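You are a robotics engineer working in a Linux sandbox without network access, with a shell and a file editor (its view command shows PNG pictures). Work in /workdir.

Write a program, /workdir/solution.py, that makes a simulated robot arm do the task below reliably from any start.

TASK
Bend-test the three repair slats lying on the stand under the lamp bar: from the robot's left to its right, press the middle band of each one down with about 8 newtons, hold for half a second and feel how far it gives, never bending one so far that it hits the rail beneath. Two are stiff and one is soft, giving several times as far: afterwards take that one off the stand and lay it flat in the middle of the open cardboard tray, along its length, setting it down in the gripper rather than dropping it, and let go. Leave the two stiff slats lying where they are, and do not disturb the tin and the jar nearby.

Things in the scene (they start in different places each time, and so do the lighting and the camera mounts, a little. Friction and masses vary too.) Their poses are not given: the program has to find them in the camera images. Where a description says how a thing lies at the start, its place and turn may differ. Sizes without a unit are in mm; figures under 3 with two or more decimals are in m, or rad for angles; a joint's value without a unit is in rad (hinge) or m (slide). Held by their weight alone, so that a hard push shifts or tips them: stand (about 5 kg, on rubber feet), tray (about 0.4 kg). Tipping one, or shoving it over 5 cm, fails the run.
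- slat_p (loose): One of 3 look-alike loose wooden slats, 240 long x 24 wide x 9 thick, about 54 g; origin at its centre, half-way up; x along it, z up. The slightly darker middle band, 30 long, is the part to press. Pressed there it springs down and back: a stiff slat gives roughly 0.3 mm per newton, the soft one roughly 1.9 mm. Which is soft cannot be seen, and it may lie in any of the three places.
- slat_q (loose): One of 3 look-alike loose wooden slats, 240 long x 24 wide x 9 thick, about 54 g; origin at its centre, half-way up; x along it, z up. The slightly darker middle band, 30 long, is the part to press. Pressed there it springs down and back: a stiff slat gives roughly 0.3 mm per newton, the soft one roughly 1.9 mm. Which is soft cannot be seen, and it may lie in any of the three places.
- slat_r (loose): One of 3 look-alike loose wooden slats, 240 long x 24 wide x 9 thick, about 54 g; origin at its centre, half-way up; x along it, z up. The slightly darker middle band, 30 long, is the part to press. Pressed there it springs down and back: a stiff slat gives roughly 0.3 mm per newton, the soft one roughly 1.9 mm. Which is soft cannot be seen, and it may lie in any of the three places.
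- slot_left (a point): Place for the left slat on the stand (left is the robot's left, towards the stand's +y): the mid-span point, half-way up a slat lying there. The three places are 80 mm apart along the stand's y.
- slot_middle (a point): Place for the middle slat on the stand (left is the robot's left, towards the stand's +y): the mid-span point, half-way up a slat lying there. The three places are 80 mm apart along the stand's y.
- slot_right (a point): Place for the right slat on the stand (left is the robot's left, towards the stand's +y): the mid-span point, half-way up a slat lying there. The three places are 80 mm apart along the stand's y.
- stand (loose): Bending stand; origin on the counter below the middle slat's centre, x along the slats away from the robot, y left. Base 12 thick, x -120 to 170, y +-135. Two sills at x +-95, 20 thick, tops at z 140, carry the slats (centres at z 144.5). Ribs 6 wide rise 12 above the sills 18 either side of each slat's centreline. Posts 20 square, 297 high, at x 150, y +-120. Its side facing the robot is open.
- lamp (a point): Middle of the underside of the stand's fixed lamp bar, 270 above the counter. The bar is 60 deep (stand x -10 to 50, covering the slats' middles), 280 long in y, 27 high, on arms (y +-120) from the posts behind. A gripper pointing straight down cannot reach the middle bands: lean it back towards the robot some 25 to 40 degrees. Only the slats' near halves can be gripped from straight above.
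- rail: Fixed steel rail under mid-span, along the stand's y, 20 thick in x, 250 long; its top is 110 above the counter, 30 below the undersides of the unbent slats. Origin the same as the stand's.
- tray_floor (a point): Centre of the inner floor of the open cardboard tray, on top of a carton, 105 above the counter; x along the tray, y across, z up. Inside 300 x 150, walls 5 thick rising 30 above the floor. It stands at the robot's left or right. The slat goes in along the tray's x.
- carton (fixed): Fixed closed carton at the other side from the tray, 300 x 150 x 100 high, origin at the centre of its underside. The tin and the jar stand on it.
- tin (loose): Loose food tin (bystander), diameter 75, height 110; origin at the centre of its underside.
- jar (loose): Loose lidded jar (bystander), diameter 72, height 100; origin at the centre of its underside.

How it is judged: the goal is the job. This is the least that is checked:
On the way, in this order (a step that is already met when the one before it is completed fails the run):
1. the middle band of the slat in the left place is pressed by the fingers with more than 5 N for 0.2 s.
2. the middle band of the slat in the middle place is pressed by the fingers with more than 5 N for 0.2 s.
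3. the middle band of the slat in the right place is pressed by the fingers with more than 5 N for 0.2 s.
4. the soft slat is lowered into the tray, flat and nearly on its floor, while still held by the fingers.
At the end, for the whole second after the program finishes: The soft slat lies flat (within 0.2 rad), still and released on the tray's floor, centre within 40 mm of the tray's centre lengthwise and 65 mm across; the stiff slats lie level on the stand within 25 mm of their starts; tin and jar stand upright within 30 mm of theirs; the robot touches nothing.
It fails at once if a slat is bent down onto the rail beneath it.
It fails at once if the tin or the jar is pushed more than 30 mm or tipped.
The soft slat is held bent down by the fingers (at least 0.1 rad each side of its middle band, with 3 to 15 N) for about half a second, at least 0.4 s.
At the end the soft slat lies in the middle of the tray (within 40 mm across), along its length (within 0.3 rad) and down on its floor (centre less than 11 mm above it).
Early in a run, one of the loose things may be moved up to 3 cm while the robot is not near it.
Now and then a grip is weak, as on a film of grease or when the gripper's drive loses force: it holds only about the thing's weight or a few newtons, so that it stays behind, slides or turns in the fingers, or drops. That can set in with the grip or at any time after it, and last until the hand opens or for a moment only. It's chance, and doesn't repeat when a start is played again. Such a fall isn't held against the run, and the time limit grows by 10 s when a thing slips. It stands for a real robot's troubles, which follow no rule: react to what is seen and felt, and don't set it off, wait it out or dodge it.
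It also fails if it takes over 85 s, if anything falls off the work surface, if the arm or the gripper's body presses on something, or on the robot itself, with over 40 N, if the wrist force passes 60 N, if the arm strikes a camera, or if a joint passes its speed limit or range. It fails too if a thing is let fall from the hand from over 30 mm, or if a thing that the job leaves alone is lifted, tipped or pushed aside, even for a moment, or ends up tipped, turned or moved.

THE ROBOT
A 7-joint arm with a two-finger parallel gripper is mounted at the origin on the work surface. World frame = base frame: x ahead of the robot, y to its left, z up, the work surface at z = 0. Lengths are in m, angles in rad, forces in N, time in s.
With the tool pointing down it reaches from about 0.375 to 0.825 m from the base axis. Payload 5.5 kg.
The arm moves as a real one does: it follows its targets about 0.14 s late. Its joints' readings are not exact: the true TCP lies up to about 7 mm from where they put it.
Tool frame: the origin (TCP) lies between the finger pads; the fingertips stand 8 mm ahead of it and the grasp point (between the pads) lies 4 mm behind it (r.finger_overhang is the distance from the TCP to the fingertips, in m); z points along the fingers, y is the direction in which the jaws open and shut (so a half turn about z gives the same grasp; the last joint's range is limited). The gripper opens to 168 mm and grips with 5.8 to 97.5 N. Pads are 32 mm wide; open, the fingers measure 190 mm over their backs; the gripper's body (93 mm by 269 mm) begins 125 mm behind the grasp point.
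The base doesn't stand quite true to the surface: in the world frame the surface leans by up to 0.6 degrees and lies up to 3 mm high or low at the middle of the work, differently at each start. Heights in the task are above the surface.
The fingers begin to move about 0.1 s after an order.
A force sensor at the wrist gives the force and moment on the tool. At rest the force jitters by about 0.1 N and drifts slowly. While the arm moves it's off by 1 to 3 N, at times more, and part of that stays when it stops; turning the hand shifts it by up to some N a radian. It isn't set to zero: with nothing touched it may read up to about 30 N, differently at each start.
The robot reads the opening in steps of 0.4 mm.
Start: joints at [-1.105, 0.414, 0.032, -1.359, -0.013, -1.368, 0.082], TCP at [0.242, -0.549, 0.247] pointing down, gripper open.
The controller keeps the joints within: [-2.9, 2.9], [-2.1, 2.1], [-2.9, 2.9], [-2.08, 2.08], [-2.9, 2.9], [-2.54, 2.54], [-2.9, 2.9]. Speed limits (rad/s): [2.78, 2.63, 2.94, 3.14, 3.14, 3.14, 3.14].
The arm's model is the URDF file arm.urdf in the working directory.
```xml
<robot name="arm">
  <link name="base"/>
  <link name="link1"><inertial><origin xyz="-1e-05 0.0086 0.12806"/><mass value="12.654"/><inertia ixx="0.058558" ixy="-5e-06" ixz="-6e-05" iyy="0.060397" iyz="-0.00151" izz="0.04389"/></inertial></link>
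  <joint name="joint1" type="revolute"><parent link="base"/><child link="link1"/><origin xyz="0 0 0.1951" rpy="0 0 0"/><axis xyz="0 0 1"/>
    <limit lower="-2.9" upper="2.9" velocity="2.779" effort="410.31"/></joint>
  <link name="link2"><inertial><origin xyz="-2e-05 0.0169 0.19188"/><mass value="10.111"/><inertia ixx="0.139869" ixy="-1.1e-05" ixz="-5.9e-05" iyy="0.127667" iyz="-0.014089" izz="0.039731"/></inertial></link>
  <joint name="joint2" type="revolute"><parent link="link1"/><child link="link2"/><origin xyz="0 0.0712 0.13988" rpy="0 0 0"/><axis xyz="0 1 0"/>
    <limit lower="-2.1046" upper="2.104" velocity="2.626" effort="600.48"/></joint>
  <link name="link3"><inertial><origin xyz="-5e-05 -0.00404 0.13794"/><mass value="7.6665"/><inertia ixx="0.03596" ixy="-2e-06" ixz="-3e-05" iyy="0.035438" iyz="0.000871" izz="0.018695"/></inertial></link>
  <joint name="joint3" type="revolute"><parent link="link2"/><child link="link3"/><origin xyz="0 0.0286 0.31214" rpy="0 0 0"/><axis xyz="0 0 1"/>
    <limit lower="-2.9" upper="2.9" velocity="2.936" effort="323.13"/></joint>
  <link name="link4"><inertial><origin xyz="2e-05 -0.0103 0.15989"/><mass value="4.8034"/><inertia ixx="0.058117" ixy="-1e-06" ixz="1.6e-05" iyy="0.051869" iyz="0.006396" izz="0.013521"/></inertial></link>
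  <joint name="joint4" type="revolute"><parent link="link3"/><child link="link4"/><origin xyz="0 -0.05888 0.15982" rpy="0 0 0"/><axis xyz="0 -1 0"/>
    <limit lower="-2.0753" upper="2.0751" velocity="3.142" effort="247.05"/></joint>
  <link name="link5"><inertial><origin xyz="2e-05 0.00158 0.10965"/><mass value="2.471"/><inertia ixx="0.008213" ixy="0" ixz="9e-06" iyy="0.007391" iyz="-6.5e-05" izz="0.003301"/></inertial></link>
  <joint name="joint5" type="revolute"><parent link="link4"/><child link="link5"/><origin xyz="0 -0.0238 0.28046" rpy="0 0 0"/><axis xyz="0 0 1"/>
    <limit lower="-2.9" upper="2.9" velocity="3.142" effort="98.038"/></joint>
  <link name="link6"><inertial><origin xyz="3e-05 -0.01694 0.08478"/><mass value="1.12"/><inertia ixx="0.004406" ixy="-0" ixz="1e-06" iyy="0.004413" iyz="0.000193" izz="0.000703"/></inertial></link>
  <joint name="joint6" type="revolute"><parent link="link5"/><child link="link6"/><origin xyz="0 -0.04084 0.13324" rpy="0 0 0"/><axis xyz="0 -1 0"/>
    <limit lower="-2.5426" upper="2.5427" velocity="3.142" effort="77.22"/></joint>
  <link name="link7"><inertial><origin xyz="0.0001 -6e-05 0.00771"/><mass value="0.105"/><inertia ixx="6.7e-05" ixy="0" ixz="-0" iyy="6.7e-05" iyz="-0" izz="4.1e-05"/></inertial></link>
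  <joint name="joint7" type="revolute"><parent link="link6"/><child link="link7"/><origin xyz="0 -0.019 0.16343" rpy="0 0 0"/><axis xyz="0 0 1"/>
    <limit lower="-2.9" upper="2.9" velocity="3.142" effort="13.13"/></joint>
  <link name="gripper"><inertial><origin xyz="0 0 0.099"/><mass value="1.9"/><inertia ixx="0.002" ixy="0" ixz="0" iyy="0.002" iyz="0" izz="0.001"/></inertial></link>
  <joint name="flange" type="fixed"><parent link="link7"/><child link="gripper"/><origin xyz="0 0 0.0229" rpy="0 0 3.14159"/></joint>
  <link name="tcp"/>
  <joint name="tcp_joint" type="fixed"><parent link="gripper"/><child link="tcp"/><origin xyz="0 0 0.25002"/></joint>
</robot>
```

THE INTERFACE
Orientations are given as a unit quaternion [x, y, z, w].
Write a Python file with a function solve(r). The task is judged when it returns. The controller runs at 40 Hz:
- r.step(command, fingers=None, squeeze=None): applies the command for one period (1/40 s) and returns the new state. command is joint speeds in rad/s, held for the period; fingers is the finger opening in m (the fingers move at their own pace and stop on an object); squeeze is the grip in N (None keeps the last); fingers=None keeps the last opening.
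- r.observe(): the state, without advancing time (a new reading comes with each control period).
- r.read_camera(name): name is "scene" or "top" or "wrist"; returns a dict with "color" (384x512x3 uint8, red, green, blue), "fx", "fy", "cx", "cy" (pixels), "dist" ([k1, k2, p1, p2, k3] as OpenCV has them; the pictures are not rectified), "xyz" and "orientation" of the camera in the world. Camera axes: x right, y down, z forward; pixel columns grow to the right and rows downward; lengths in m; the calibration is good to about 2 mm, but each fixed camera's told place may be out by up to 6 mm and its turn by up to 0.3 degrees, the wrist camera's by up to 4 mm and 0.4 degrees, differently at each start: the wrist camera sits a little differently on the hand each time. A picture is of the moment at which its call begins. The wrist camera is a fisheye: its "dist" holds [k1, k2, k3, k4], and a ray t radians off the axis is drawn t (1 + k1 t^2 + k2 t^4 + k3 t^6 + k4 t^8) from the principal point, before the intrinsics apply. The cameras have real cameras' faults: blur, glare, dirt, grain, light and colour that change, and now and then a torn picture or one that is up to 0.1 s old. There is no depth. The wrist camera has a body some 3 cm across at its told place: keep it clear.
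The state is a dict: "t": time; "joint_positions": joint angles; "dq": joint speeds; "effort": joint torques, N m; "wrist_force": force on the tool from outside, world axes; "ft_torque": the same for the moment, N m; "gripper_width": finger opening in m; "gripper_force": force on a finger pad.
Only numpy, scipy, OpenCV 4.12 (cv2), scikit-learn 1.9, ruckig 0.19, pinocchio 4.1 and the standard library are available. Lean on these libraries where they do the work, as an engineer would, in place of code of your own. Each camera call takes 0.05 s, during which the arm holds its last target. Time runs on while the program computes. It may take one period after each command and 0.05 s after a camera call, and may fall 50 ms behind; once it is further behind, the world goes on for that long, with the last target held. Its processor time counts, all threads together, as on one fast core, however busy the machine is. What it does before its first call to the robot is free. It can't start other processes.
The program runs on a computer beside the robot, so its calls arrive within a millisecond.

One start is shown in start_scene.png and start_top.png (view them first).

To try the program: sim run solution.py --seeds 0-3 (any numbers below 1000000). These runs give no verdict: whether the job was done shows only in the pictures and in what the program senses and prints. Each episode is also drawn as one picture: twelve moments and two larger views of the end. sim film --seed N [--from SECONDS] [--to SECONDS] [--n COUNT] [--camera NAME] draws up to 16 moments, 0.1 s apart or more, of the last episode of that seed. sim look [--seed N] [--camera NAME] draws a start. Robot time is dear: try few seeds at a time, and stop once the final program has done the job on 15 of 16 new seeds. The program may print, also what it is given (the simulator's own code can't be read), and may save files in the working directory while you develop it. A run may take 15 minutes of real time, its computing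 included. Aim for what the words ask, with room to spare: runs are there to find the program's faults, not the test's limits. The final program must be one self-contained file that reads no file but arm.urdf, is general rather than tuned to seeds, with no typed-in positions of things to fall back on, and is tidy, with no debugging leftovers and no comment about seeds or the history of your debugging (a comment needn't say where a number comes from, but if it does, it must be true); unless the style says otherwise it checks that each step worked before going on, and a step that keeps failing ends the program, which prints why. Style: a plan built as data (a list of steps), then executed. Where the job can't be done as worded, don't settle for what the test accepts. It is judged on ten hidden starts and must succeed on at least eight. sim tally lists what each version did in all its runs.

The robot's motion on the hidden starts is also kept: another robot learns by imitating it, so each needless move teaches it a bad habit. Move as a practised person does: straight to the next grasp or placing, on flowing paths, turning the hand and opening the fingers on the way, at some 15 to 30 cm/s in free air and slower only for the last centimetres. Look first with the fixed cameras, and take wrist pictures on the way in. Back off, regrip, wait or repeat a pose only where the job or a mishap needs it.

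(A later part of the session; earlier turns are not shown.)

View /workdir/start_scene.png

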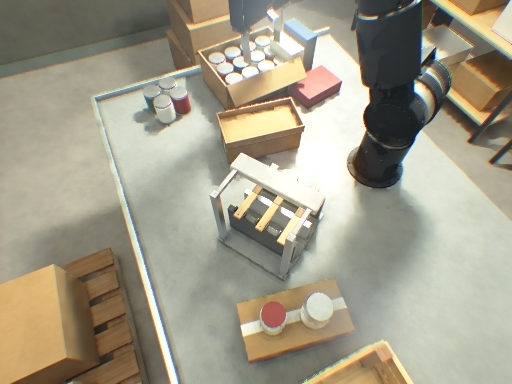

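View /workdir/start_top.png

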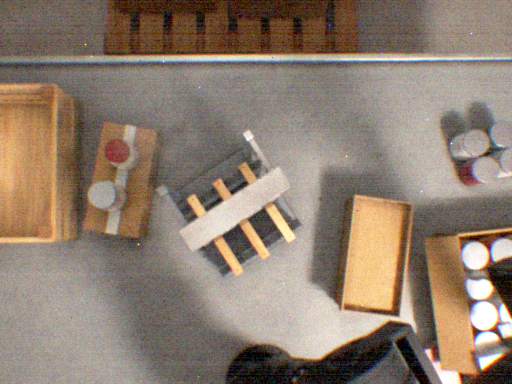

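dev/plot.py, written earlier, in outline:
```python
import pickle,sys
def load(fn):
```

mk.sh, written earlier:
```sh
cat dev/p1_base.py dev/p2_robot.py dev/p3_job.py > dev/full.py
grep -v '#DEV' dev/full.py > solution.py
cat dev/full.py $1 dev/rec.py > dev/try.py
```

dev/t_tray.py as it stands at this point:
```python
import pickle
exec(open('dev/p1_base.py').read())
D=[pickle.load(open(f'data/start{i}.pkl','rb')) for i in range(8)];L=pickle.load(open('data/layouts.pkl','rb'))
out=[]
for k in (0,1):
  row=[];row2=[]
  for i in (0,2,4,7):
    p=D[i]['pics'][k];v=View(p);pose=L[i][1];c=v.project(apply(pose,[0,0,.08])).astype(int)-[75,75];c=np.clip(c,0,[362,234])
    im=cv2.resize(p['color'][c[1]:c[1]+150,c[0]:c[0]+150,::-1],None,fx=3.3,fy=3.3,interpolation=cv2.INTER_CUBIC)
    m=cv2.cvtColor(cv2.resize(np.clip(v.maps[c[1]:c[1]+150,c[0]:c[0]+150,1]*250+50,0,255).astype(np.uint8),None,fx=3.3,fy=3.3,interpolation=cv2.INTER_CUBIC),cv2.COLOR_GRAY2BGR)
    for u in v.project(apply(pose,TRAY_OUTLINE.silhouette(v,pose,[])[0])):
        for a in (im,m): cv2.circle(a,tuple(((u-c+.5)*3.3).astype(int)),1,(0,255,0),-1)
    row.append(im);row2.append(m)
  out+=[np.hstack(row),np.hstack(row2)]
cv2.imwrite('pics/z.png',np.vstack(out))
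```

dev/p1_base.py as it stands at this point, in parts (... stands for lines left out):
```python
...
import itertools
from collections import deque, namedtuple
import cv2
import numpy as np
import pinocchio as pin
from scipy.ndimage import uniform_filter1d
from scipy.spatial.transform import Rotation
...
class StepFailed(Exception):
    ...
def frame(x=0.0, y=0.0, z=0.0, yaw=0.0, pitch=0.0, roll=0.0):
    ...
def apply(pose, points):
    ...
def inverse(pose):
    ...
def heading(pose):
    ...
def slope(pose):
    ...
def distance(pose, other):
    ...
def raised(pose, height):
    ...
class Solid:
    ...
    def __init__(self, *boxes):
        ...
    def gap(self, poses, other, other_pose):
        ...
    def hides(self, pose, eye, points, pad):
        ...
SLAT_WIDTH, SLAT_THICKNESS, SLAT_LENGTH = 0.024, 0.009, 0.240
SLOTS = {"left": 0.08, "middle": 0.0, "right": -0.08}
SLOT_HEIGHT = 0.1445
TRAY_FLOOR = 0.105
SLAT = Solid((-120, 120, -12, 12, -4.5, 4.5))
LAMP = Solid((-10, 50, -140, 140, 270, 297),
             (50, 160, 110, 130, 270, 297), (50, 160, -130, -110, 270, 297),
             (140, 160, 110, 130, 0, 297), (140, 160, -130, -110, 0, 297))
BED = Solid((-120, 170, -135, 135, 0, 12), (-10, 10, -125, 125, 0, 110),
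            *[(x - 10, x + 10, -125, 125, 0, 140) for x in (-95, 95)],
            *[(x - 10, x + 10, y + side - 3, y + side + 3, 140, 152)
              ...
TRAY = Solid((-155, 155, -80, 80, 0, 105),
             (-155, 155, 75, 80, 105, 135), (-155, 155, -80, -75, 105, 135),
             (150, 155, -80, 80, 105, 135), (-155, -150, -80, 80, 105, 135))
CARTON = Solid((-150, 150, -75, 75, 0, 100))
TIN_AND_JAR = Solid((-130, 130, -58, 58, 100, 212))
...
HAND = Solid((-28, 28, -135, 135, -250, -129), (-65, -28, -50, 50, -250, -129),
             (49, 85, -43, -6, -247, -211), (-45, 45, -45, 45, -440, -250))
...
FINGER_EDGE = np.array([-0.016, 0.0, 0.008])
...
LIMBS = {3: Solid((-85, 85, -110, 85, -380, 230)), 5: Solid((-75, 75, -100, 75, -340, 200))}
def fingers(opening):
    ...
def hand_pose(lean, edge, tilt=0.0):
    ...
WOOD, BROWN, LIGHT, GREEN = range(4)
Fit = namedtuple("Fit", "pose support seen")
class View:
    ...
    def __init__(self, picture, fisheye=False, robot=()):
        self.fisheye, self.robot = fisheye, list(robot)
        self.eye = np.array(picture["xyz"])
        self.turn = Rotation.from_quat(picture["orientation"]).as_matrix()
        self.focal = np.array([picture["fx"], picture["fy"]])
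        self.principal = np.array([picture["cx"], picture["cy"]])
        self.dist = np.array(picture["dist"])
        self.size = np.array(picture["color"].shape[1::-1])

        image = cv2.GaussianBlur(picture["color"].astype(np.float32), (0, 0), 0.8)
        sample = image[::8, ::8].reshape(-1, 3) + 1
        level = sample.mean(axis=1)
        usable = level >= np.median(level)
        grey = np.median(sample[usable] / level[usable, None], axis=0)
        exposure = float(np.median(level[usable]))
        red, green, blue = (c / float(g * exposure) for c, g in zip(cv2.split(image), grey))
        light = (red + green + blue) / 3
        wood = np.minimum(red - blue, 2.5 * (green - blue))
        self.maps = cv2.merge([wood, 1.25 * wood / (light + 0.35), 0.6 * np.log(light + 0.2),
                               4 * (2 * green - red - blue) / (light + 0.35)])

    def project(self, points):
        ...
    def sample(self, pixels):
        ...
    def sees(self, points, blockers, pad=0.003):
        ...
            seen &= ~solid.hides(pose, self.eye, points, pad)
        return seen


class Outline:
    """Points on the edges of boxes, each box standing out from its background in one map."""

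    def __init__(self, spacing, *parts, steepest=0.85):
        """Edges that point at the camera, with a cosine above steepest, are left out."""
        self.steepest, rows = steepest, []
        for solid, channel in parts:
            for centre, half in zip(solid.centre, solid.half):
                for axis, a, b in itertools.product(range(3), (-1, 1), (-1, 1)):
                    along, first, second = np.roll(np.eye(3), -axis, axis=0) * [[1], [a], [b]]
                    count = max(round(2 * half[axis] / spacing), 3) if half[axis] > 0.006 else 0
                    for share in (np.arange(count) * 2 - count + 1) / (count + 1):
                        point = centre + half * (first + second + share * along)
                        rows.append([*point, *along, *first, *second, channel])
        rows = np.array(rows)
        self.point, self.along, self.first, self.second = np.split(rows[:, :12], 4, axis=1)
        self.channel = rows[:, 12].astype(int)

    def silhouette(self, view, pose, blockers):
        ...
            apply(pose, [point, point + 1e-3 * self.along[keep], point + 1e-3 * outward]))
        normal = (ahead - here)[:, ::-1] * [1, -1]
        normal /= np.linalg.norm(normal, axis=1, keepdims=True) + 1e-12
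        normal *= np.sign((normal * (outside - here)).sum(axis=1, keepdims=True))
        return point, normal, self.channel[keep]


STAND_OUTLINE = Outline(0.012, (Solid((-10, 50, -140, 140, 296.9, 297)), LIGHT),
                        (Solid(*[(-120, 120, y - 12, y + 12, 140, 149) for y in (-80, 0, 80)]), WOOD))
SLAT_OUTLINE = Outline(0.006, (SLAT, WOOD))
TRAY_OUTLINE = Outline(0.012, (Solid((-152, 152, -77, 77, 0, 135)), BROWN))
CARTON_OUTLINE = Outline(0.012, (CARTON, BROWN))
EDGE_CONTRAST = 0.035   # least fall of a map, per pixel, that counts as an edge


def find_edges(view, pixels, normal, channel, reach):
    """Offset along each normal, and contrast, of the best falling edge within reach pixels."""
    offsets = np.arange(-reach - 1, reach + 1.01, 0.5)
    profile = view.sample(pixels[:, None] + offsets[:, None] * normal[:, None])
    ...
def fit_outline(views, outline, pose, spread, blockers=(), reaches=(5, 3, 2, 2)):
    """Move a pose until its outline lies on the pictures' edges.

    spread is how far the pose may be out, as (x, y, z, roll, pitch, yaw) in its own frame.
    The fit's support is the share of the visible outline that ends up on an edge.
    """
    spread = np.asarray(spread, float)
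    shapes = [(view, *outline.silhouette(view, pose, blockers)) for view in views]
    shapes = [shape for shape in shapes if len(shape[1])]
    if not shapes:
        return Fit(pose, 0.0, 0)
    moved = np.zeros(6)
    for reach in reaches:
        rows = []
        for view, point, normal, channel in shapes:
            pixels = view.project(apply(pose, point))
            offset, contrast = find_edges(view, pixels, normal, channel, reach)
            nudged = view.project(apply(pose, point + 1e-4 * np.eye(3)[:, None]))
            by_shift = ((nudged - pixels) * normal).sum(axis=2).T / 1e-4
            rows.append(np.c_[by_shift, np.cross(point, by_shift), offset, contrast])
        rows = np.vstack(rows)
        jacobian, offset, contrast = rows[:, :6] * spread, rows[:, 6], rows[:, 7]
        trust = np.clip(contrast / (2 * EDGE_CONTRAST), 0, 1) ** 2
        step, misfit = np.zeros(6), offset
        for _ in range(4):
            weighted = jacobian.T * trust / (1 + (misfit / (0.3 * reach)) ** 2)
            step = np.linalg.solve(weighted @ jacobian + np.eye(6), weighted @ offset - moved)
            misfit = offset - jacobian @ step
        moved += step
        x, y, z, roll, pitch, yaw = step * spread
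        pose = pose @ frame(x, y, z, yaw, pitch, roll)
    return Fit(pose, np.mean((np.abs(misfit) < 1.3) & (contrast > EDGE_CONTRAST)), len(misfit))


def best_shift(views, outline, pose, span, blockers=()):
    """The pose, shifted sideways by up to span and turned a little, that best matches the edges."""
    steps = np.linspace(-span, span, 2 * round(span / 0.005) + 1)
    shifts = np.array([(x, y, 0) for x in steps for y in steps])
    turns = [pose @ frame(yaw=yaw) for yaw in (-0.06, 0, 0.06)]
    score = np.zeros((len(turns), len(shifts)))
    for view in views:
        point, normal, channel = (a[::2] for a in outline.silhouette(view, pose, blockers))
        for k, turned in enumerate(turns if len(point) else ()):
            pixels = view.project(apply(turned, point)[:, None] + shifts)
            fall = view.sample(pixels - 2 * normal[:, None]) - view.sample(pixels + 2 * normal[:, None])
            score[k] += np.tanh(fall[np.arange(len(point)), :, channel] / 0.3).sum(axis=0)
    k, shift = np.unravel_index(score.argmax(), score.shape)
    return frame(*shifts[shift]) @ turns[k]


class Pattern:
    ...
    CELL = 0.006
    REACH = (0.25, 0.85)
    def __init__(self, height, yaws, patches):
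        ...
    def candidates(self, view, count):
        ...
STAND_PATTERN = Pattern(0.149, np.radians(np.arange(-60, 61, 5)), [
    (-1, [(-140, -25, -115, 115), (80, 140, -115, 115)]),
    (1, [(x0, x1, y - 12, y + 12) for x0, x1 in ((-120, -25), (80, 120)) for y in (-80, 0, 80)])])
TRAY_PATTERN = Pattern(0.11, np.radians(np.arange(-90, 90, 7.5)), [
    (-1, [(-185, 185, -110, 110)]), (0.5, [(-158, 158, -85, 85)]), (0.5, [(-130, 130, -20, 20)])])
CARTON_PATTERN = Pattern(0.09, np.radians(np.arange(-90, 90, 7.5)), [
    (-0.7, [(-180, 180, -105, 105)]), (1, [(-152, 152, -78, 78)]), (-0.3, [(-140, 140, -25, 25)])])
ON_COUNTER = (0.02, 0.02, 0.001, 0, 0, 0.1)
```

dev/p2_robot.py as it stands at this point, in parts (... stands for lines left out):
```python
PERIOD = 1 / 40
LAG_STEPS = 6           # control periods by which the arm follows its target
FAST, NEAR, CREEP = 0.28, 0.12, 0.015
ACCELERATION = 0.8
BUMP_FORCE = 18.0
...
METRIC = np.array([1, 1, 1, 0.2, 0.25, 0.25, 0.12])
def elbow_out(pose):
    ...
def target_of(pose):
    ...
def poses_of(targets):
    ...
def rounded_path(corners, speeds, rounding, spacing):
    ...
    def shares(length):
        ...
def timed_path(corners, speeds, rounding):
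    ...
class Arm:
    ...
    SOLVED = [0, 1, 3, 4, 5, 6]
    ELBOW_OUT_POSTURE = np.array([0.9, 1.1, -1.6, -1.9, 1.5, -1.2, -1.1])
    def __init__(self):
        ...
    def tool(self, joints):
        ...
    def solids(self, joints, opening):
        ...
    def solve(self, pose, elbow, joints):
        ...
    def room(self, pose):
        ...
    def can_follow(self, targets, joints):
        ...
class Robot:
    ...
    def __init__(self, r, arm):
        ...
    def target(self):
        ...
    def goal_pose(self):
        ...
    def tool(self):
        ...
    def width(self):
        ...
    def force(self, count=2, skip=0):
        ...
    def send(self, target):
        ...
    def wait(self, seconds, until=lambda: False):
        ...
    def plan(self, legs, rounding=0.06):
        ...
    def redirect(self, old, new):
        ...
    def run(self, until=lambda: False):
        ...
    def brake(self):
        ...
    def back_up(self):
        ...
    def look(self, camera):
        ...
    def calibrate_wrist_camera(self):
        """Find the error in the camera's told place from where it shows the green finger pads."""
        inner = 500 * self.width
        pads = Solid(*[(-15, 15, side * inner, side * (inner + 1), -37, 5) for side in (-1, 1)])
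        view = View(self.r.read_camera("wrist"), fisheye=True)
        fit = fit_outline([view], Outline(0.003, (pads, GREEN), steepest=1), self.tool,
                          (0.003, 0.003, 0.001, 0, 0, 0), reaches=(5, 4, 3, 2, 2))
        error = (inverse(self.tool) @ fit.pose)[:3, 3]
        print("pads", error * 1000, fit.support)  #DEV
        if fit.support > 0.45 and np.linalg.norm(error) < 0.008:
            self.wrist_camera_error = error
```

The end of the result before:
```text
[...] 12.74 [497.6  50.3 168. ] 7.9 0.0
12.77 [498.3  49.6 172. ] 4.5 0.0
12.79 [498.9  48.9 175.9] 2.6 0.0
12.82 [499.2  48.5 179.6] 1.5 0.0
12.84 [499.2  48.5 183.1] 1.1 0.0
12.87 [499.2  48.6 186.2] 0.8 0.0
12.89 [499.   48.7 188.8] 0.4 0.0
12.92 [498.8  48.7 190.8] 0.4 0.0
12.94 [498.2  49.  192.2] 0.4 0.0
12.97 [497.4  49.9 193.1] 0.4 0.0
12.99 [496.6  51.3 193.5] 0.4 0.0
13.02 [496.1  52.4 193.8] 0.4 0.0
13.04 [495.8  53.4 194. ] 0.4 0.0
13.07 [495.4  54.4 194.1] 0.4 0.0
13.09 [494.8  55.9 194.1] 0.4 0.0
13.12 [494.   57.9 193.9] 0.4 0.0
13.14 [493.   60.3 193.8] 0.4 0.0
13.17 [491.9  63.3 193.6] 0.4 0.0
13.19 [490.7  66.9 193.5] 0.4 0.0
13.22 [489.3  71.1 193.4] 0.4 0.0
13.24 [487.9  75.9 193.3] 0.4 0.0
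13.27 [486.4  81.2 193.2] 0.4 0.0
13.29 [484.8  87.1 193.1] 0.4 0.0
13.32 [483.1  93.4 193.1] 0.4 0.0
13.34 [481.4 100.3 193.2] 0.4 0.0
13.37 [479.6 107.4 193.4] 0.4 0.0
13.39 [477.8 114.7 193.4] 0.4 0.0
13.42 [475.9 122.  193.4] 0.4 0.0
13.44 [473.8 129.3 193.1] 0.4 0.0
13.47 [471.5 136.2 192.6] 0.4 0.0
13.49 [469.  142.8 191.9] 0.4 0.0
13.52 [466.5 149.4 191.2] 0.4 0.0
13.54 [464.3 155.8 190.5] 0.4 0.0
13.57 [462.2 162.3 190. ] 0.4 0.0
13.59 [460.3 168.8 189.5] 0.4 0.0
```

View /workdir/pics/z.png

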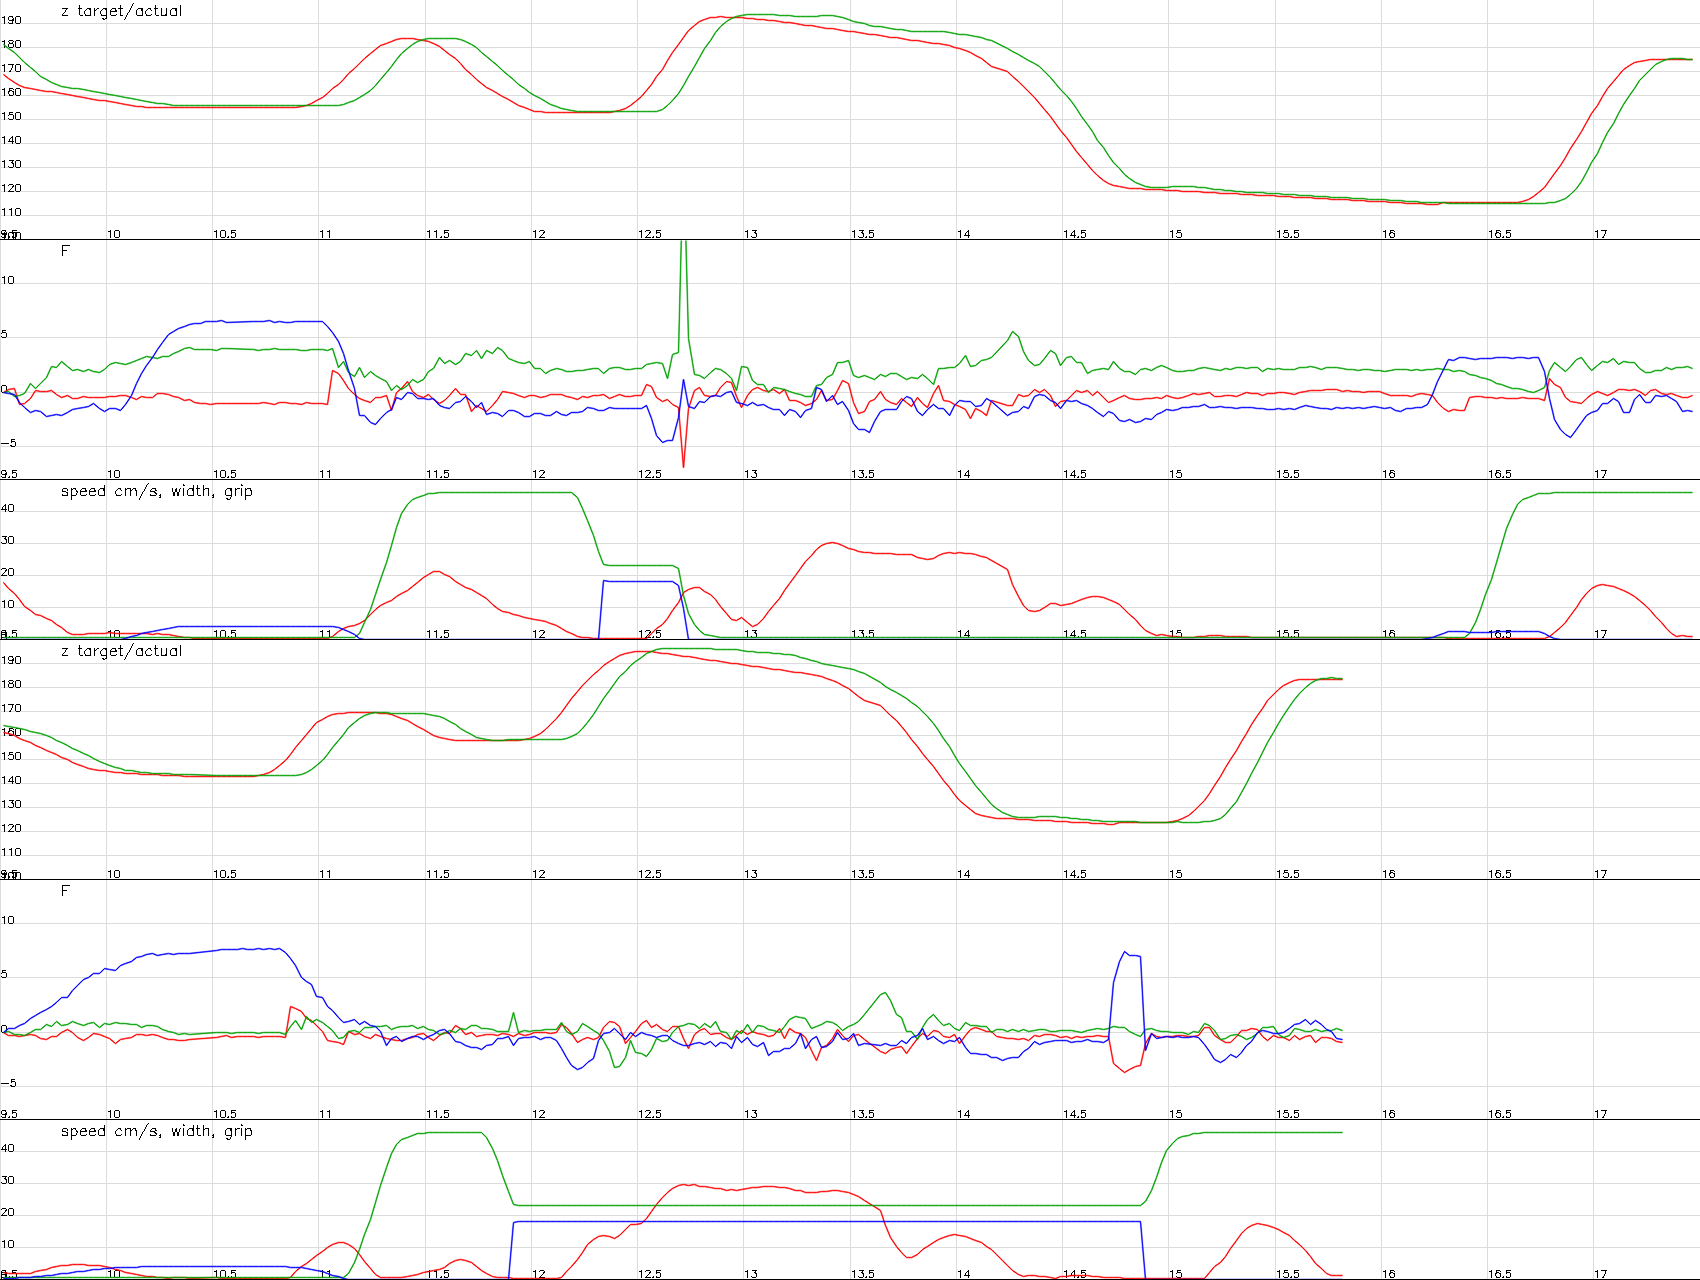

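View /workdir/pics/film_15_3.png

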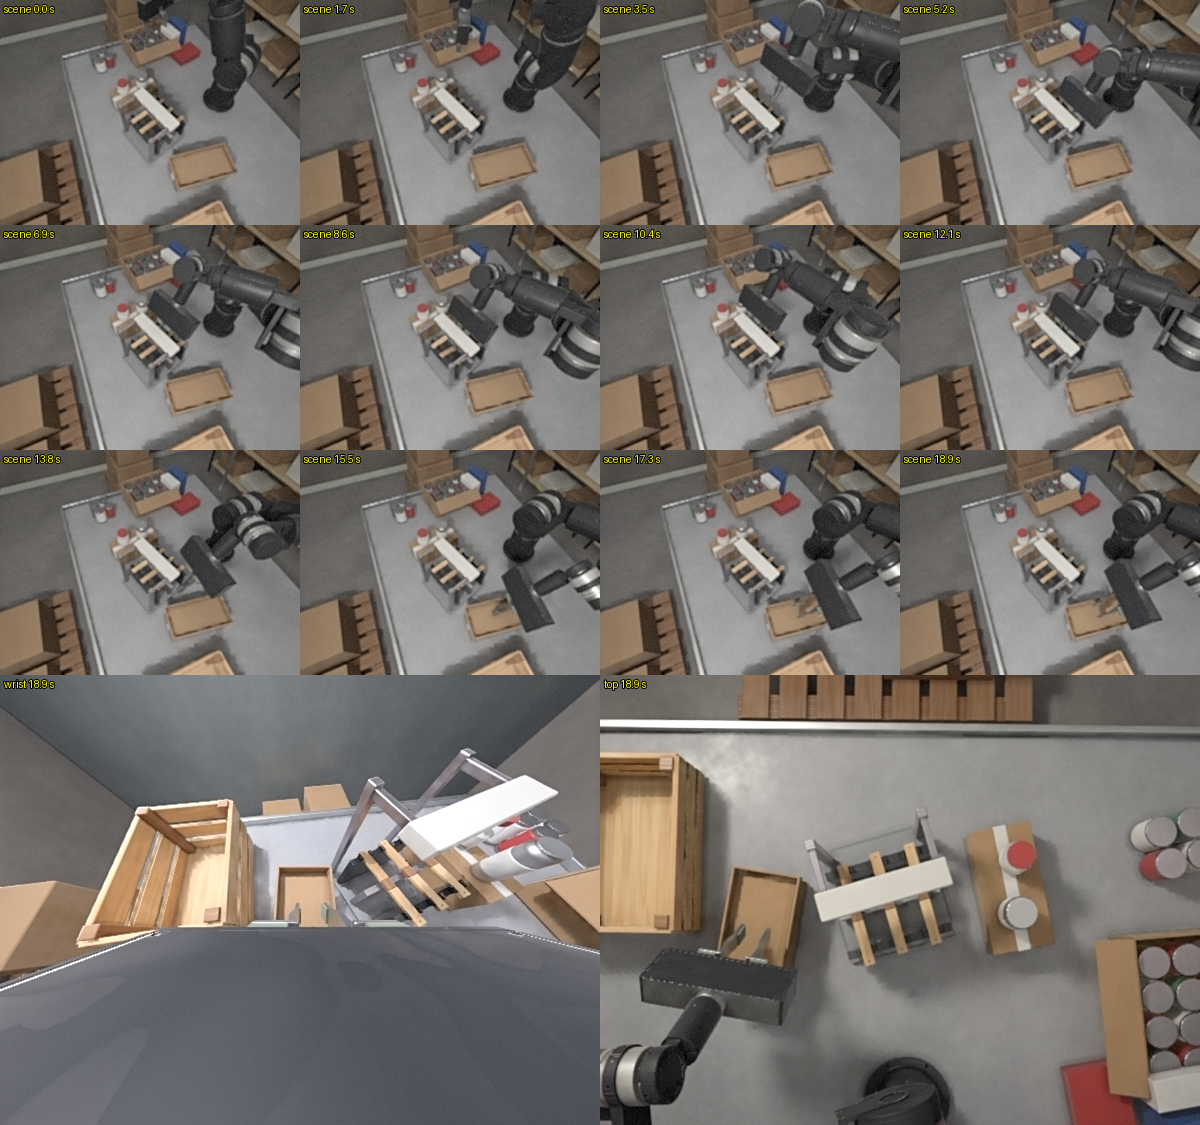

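```bash
cd /workdir; cat > dev/probe.py <<'E'

def probe(job):
    robot=job.robot
    robot.plan([(raised(robot.goal_pose,.015),NEAR)]);robot.run()
    for lean,z in ((26,.135),(20,.135),(8,.128)):
        P=lambda x,z=z: job.stand@hand_pose(np.radians(lean),[x,.04,z])
        x0=-(44*np.cos(np.radians(lean))-137*np.sin(np.radians(lean))+10)/1000
        robot.plan([(P(x0-.02,.165),NEAR),(P(x0-.008),.05)],.01);robot.run();robot.wait(.4);zero=robot.force(8)
        robot.plan([(P(x0+.02),.005)]);hit=robot.run(until=lambda:np.linalg.norm(robot.force(1)-zero)>3)
        print('probe',lean,hit,(inverse(job.stand)@robot.tool@np.r_[FINGER_EDGE,1])[:3]*1000,'model x',x0*1000,robot.force(1)-zero,robot.state['gripper_force'])
        robot.plan([(P(x0-.02),.05),(P(x0-.03,.165),.05)],.01);robot.run()
    job.press_hold=(22,-.008,.2);t=job.touch_pose('right')
    robot.plan([(raised(t,.02),NEAR),(raised(t,.005),.05),(t,CREEP)],.01);robot.run(until=lambda:distance(robot.goal_pose,t)<.004)
PLAN=PLAN[:5]+[(probe,),(press,'right')]
E
sh dev/mk.sh dev/probe.py; sim run dev/try.py --seeds 35
```

```text
seed 35: ran (26.2 s, 0.15 s of it while the program computed)
  peaks (forces smoothed over 0.04 s; joint_speed as a share of its limit): {'wrist_N': 9.35, 'joint_speed': 0.37}
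  printed:
    pads [-2.624  1.597 -0.695] 0.6979166666666666
    stand 3.05 0.48 114 [-2.369  1.607  0.183] 0.002
    stand 3.6 0.68 93 [ 4.023  1.591 -8.074] 0.002
    stand 4.1 0.42 66 [ 0.016 -0.861 -0.086] -0.001
    press left 5.525 [0.442 5.667 8.097 8.092 8.589 3.571]
    press middle 8.1 [ 2.805  0.171  8.06   8.06   7.182 22.878]
    probe 26 True [  8.752  39.72  135.231] model x 10.509909072940253 [-2.877 -1.371  1.428] 1.4933630413543142
    probe 20 True [ -5.953  39.91  135.24 ] model x -4.489715678963357 [-2.739 -1.191  1.309] 1.4342851091767095
    probe 8 True [-35.228  39.995 128.205] model x -34.50508019310013 [-3.972 -1.571  0.514] 0.0
    press right 24.9 [ 0.505 -1.05   8.409  8.407  8.487  4.242]
    data/run_476_8680.pkl (22, -0.008, 0.2) [ 0.476 -0.06  -0.001] 0.2946230119340673
seed 35 drawn, picture: /workdir/pics/film_16_35.png
1 run
```

```bash
cd /workdir; cat > dev/t_w.py <<'E'
from plot import *
np.set_printoptions(precision=2,suppress=True,linewidth=200)
rows=[]
for fn in sys.argv[1:]:
    d,t,P,T,F,w,g=load(fn);W=[p for p in d['pics'] if p['name']=='wrist'];row=[];r2=[]
    for p in W[1:4]:
        v=View(p,True,arm.solids(p['state']['joint_positions'],p['state']['gripper_width'])[:2])
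        S=d['job']['stand'];S=fit_outline([v],STAND_OUTLINE,S,(0.006, 0.006, 0.0, 0,0, 0.03),[(LAMP_CORE,S)]).pose
        im=cv2.resize(p['color'][70:270,130:400,::-1],None,fx=2.5,fy=2.5,interpolation=cv2.INTER_CUBIC)
        m=cv2.cvtColor(cv2.resize(np.clip(v.maps[70:270,130:400,0]*250+60,0,255).astype(np.uint8),None,fx=2.5,fy=2.5),cv2.COLOR_GRAY2BGR)
        pt,n,c=STAND_OUTLINE.silhouette(v,S,[(LAMP_CORE,S)]);px=v.project(apply(S,pt));o,k=find_edges(v,px,n,c,2)
        for u,a,b in zip(px,o,k): cv2.circle(im,tuple(((u-[130,70]+.5)*2.5).astype(int)),1,(255,0,0) if b<EDGE_CONTRAST else (0,0,255) if abs(a)>1.3 else (0,255,0),-1)
        row.append(im);r2.append(m)
    rows+=[np.hstack(row),np.hstack(r2)]
cv2.imwrite('pics/z.png',np.vstack(rows))
E
python3 dev/t_w.py data/run_476_8680.pkl data/run_561_8458.pkl
```

View /workdir/pics/z.png

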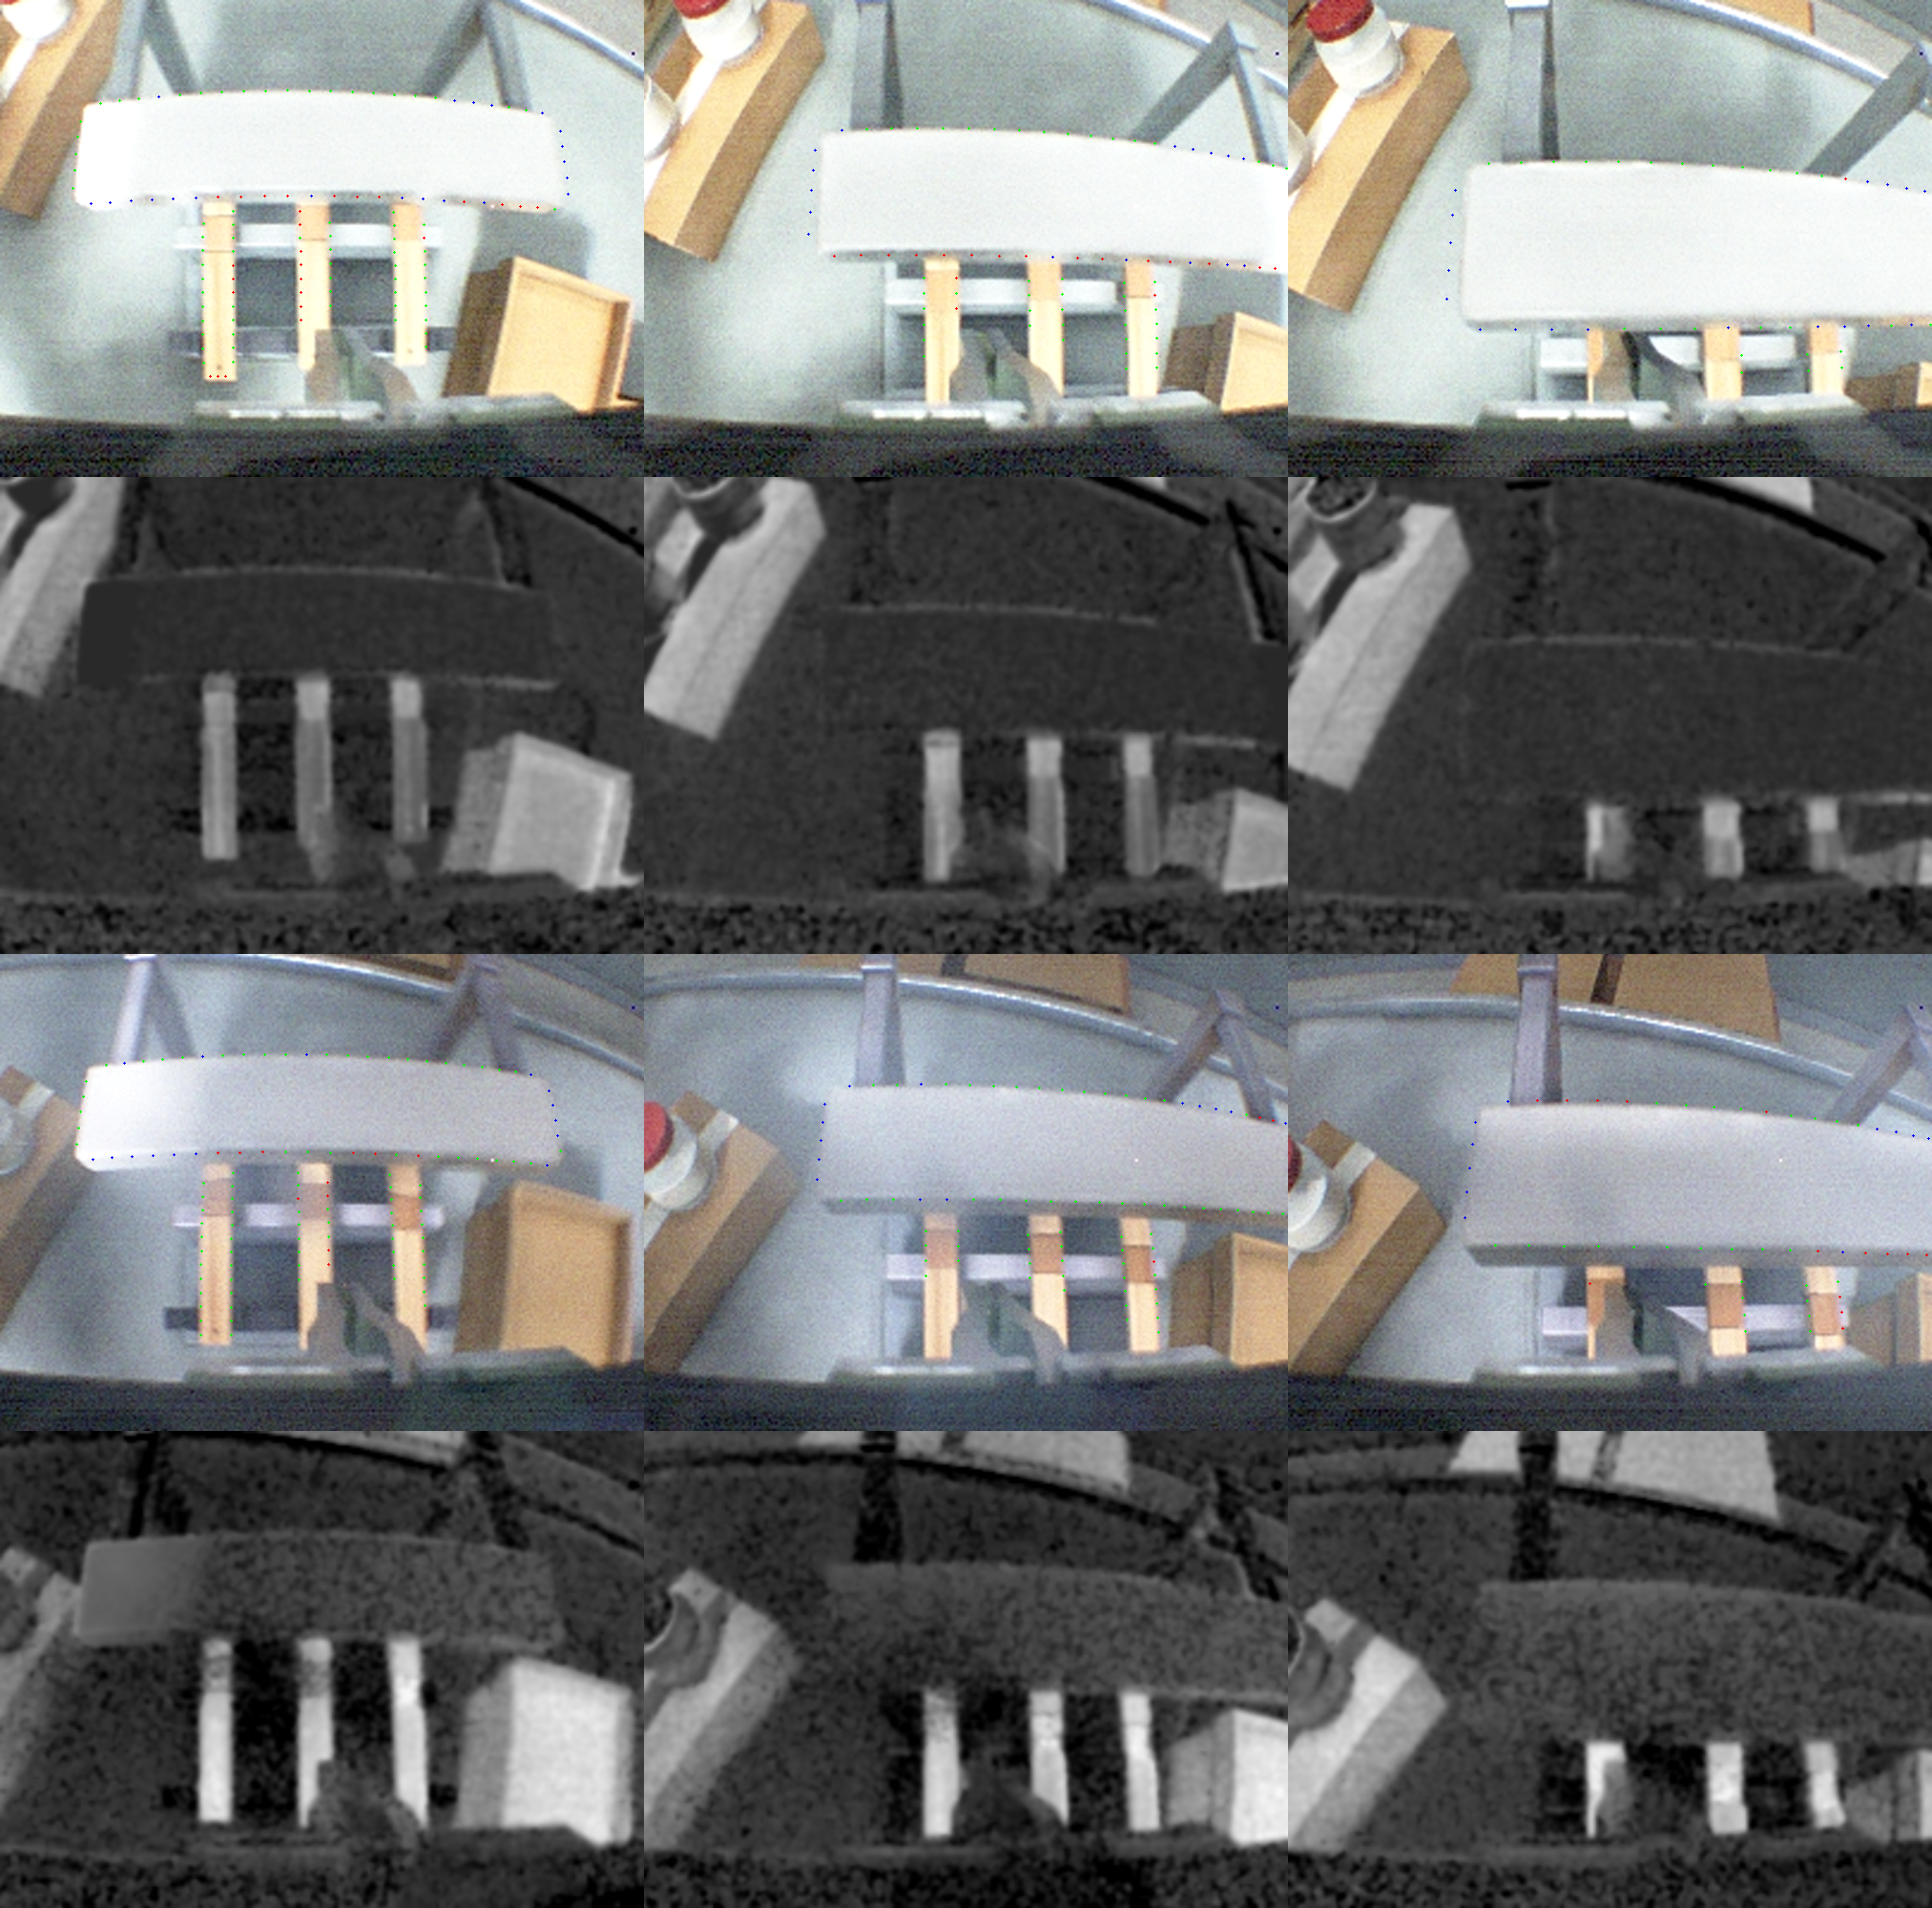

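```bash
cd /workdir; python3 - <<'E'
s=open('dev/p1_base.py').read()
s=s.replace('''    def __init__(self, spacing, *parts, steepest=0.85):
        """Edges that point at the camera, with a cosine above steepest, are left out."""''','''    def __init__(self, *parts, steepest=0.85):
        """parts: (solid, map, spacing). Edges seen end on (cosine over steepest) are left out."""''')
s=s.replace("for solid, channel in parts:","for solid, channel, spacing in parts:")
a=s.index("STAND_OUTLINE =");b=s.index("EDGE_CONTRAST =")
s=s[:a]+'''LAMP_TOP = Solid((-9, 49, -138, 138, 295.9, 296))
SLATS_IN_PLACE = Solid(*[(-120, 120, y - 12, y + 12, 140, 149) for y in (-80, 0, 80)])
BESIDE_BANDS = Solid(*[(15 * end, 120 * end, y - 12, y + 12, 148.9, 149)
                       for y in (-80, 0, 80) for end in (-1, 1)])
STAND_OUTLINE = Outline((LAMP_TOP, LIGHT, 0.012), (SLATS_IN_PLACE, WOOD, 0.012))
BANDS_OUTLINE = Outline((LAMP_TOP, LIGHT, 0.04), (SLATS_IN_PLACE, WOOD, 0.008), (BESIDE_BANDS, LIGHT, 0.04))
SLAT_OUTLINE = Outline((SLAT, WOOD, 0.006))
TRAY_OUTLINE = Outline((Solid((-154, 154, -78, 78, 0, 135)), BROWN, 0.012))
CARTON_OUTLINE = Outline((CARTON, BROWN, 0.012))
'''+s[b:]
s=s.replace("0.6 * np.log(light + 0.2)","0.8 * np.log((green + blue) / 2 + 0.2)")
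s=s.replace("(a[::2] for a in outline.silhouette(view, pose, blockers))","outline.silhouette(view, pose, blockers)")
open('dev/p1_base.py','w').write(s)
s=open('dev/p2_robot.py').read()
s=s.replace("Outline(0.003, (pads, GREEN), steepest=1)","Outline((pads, GREEN, 0.003), steepest=1)")
open('dev/p2_robot.py','w').write(s)
E
sh dev/mk.sh
cat > dev/t_w3.py <<'E'
from plot import *
import time
np.set_printoptions(precision=1,suppress=True,linewidth=220,sign=' ',floatmode='fixed')
rng=np.random.default_rng(0);ENDS=Outline((Solid((-120,-15,-12,12,4.4,4.5),(15,120,-12,12,4.4,4.5)),LIGHT,.005))
for fn in sys.argv[1:]:
    d,t,P,T,F,w,g=load(fn);J=d['job'];S=J['stand'];W=[p for p in d['pics'] if p['name']=='wrist']
    if W[0]['state']['t']<1:
        class R:
            def observe(s): return W[0]['state']
            def read_camera(s,n): return W[0]
        rb=Robot(R(),arm);import io,contextlib
        with contextlib.redirect_stdout(io.StringIO()): rb.calibrate_wrist_camera()
        err=rb.wrist_camera_error;W=W[1:]
    else: err=np.zeros(3)
    print(fn)
    for p in W[:3]:
        v=View(p,True,arm.solids(p['state']['joint_positions'],p['state']['gripper_width'])[:2]);v.eye-=arm.tool(p['state']['joint_positions'])[:3,:3]@err
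        E=[];t0=time.process_time()
        for k in range(12):
            a=rng.uniform(0,7);s=S@frame(.035*np.cos(a),.035*np.sin(a),rng.uniform(-.004,.004),rng.uniform(-.06,.06))
            s=best_shift([v],BANDS_OUTLINE,s,.04,[(LAMP_CORE,s)])
            f=fit_outline([v],BANDS_OUTLINE,s,(0.006, 0.006, 0.003, 0,0, 0.03),[(LAMP_CORE,s)]);e=inverse(S)@f.pose;E.append([*e[:3,3]*1e3,heading(e)*100,f.support*100,f.seen])
        E=np.array(E);dt=(time.process_time()-t0)/12
        f=fit_outline([v],BANDS_OUTLINE,S,(0.006, 0.006, 0.003, 0,0, 0.03),[(LAMP_CORE,S)])
        o=[(inverse(f.pose)@fit_outline([v],ENDS,f.pose@frame(0,y,.1445),(.005,.001,0,0,0,0),[(LAMP,f.pose)]).pose)[0,3]*1e3 for y in(.08,0,-.08)]
        print('  ',np.median(E,0),'maxdev',np.abs(E-np.median(E,0)).max(0)[:5],round(dt,3),'slat x',np.array(o))
E
OMP_NUM_THREADS=1 python3 dev/t_w3.py data/run_*.pkl
```

```text
data/run_476_8680.pkl
   [ -4.2   1.1  -0.1   1.8  63.1 149.0] maxdev [ 1.8  0.3  1.4  1.5  3.3] 0.017 slat x [-3.7  2.6  3.0]
   [-0.7  1.0 -1.3  0.2 71.5 95.5] maxdev [ 9.6  0.4  1.2  0.9  8.9] 0.011 slat x [ 0.1  1.9  4.7]
   [ 0.3  1.5 -0.4  0.6 53.3 41.5] maxdev [ 19.3  24.5   3.8   4.3  48.6] 0.008 slat x [ 0.0  1.5  4.2]
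data/run_492_8128.pkl
   [ -2.7   0.3   4.3   0.9  84.2 158.0] maxdev [ 0.5  0.3  1.2  0.3  1.2] 0.016 slat x [-1.8  4.1  0.5]
   [ -1.2   0.6   2.7   0.2  82.7 104.0] maxdev [ 0.4  0.3  1.1  0.2  3.8] 0.013 slat x [-2.8  4.3  0.6]
   [-0.6  0.4  1.2  0.2 82.6 47.0] maxdev [ 0.9  1.5  1.3  0.1  7.4] 0.007 slat x [ 0.0  3.3 -0.5]
data/run_493_8464.pkl
   [ -3.1   1.2   3.2   1.3  85.4 138.0] maxdev [ 0.4  0.1  0.9  0.3  1.0] 0.016 slat x [-2.4  3.6 -0.2]
   [-1.2  1.2  1.4  0.6 81.8 88.5] maxdev [ 0.5  0.5  1.0  0.2  1.1] 0.011 slat x [-3.4  3.0 -0.6]
   [-0.9  2.2  0.4  0.4 86.7 44.5] maxdev [ 0.5  0.9  1.0  0.1  7.8] 0.007 slat x [ 0.0  2.3 -0.5]
data/run_550_8461.pkl
   [ -4.1   0.2  -0.5  -0.6  87.4 145.5] maxdev [ 0.4  0.1  0.9  0.3  3.2] 0.017 slat x [ 0.4  2.9 -1.9]
   [-3.8  0.3  0.3 -1.0 85.7 93.0] maxdev [ 0.7  0.3  1.1  0.4  2.5] 0.011 slat x [ 0.0  3.5 -1.3]
   [-3.7  0.9 -0.6 -1.0 64.2 47.0] maxdev [ 0.3  0.3  0.7  0.2  8.1] 0.008 slat x [ 0.2  4.4 -0.8]
data/run_554_8136.pkl
   [ -1.9  -0.5   1.5   0.3  74.7 146.0] maxdev [ 27.0   0.3   2.7   1.5  20.0] 0.014 slat x [ 1.9 -1.4  0.4]
   [-1.8  0.4  1.9  0.0 79.8 97.5] maxdev [ 0.6  0.2  0.9  0.2  2.7] 0.009 slat x [ 2.1 -1.6  0.7]
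   [-1.4  1.4 -0.4  0.2 87.2 47.5] maxdev [ 0.2  0.1  0.2  0.2  6.9] 0.008 slat x [ 0.0 -1.1  0.7]
data/run_561_8458.pkl
   [ -3.0   2.9   1.2   0.1  81.1 140.0] maxdev [ 0.6  0.5  1.3  0.8  1.2] 0.015 slat x [ 2.9  0.6 -7.9]
   [-3.1  3.1  2.2  0.2 77.5 95.0] maxdev [ 0.2  0.2  0.6  0.5  1.4] 0.012 slat x [ 3.4  0.6 -6.8]
   [-2.2  2.0  0.1 -0.0 67.3 48.0] maxdev [  4.0   1.2   1.7   4.6  11.1] 0.007 slat x [ 3.5  0.3 -7.7]
data/run_654_8460.pkl
   [ -2.6   0.4   2.1   0.6  90.1 135.0] maxdev [ 0.4  0.1  1.0  0.1  1.8] 0.014 slat x [-4.2 -3.3  0.3]
   [-1.8  1.2  0.3  0.3 82.1 86.0] maxdev [ 0.2  0.1  0.6  0.1  2.5] 0.011 slat x [-3.8 -3.9  0.1]
   [-1.5  1.7 -0.2  0.2 91.7 45.0] maxdev [  3.8   1.2   2.6   5.9  29.9] 0.008 slat x [ 0.0 -3.5  0.4]
```

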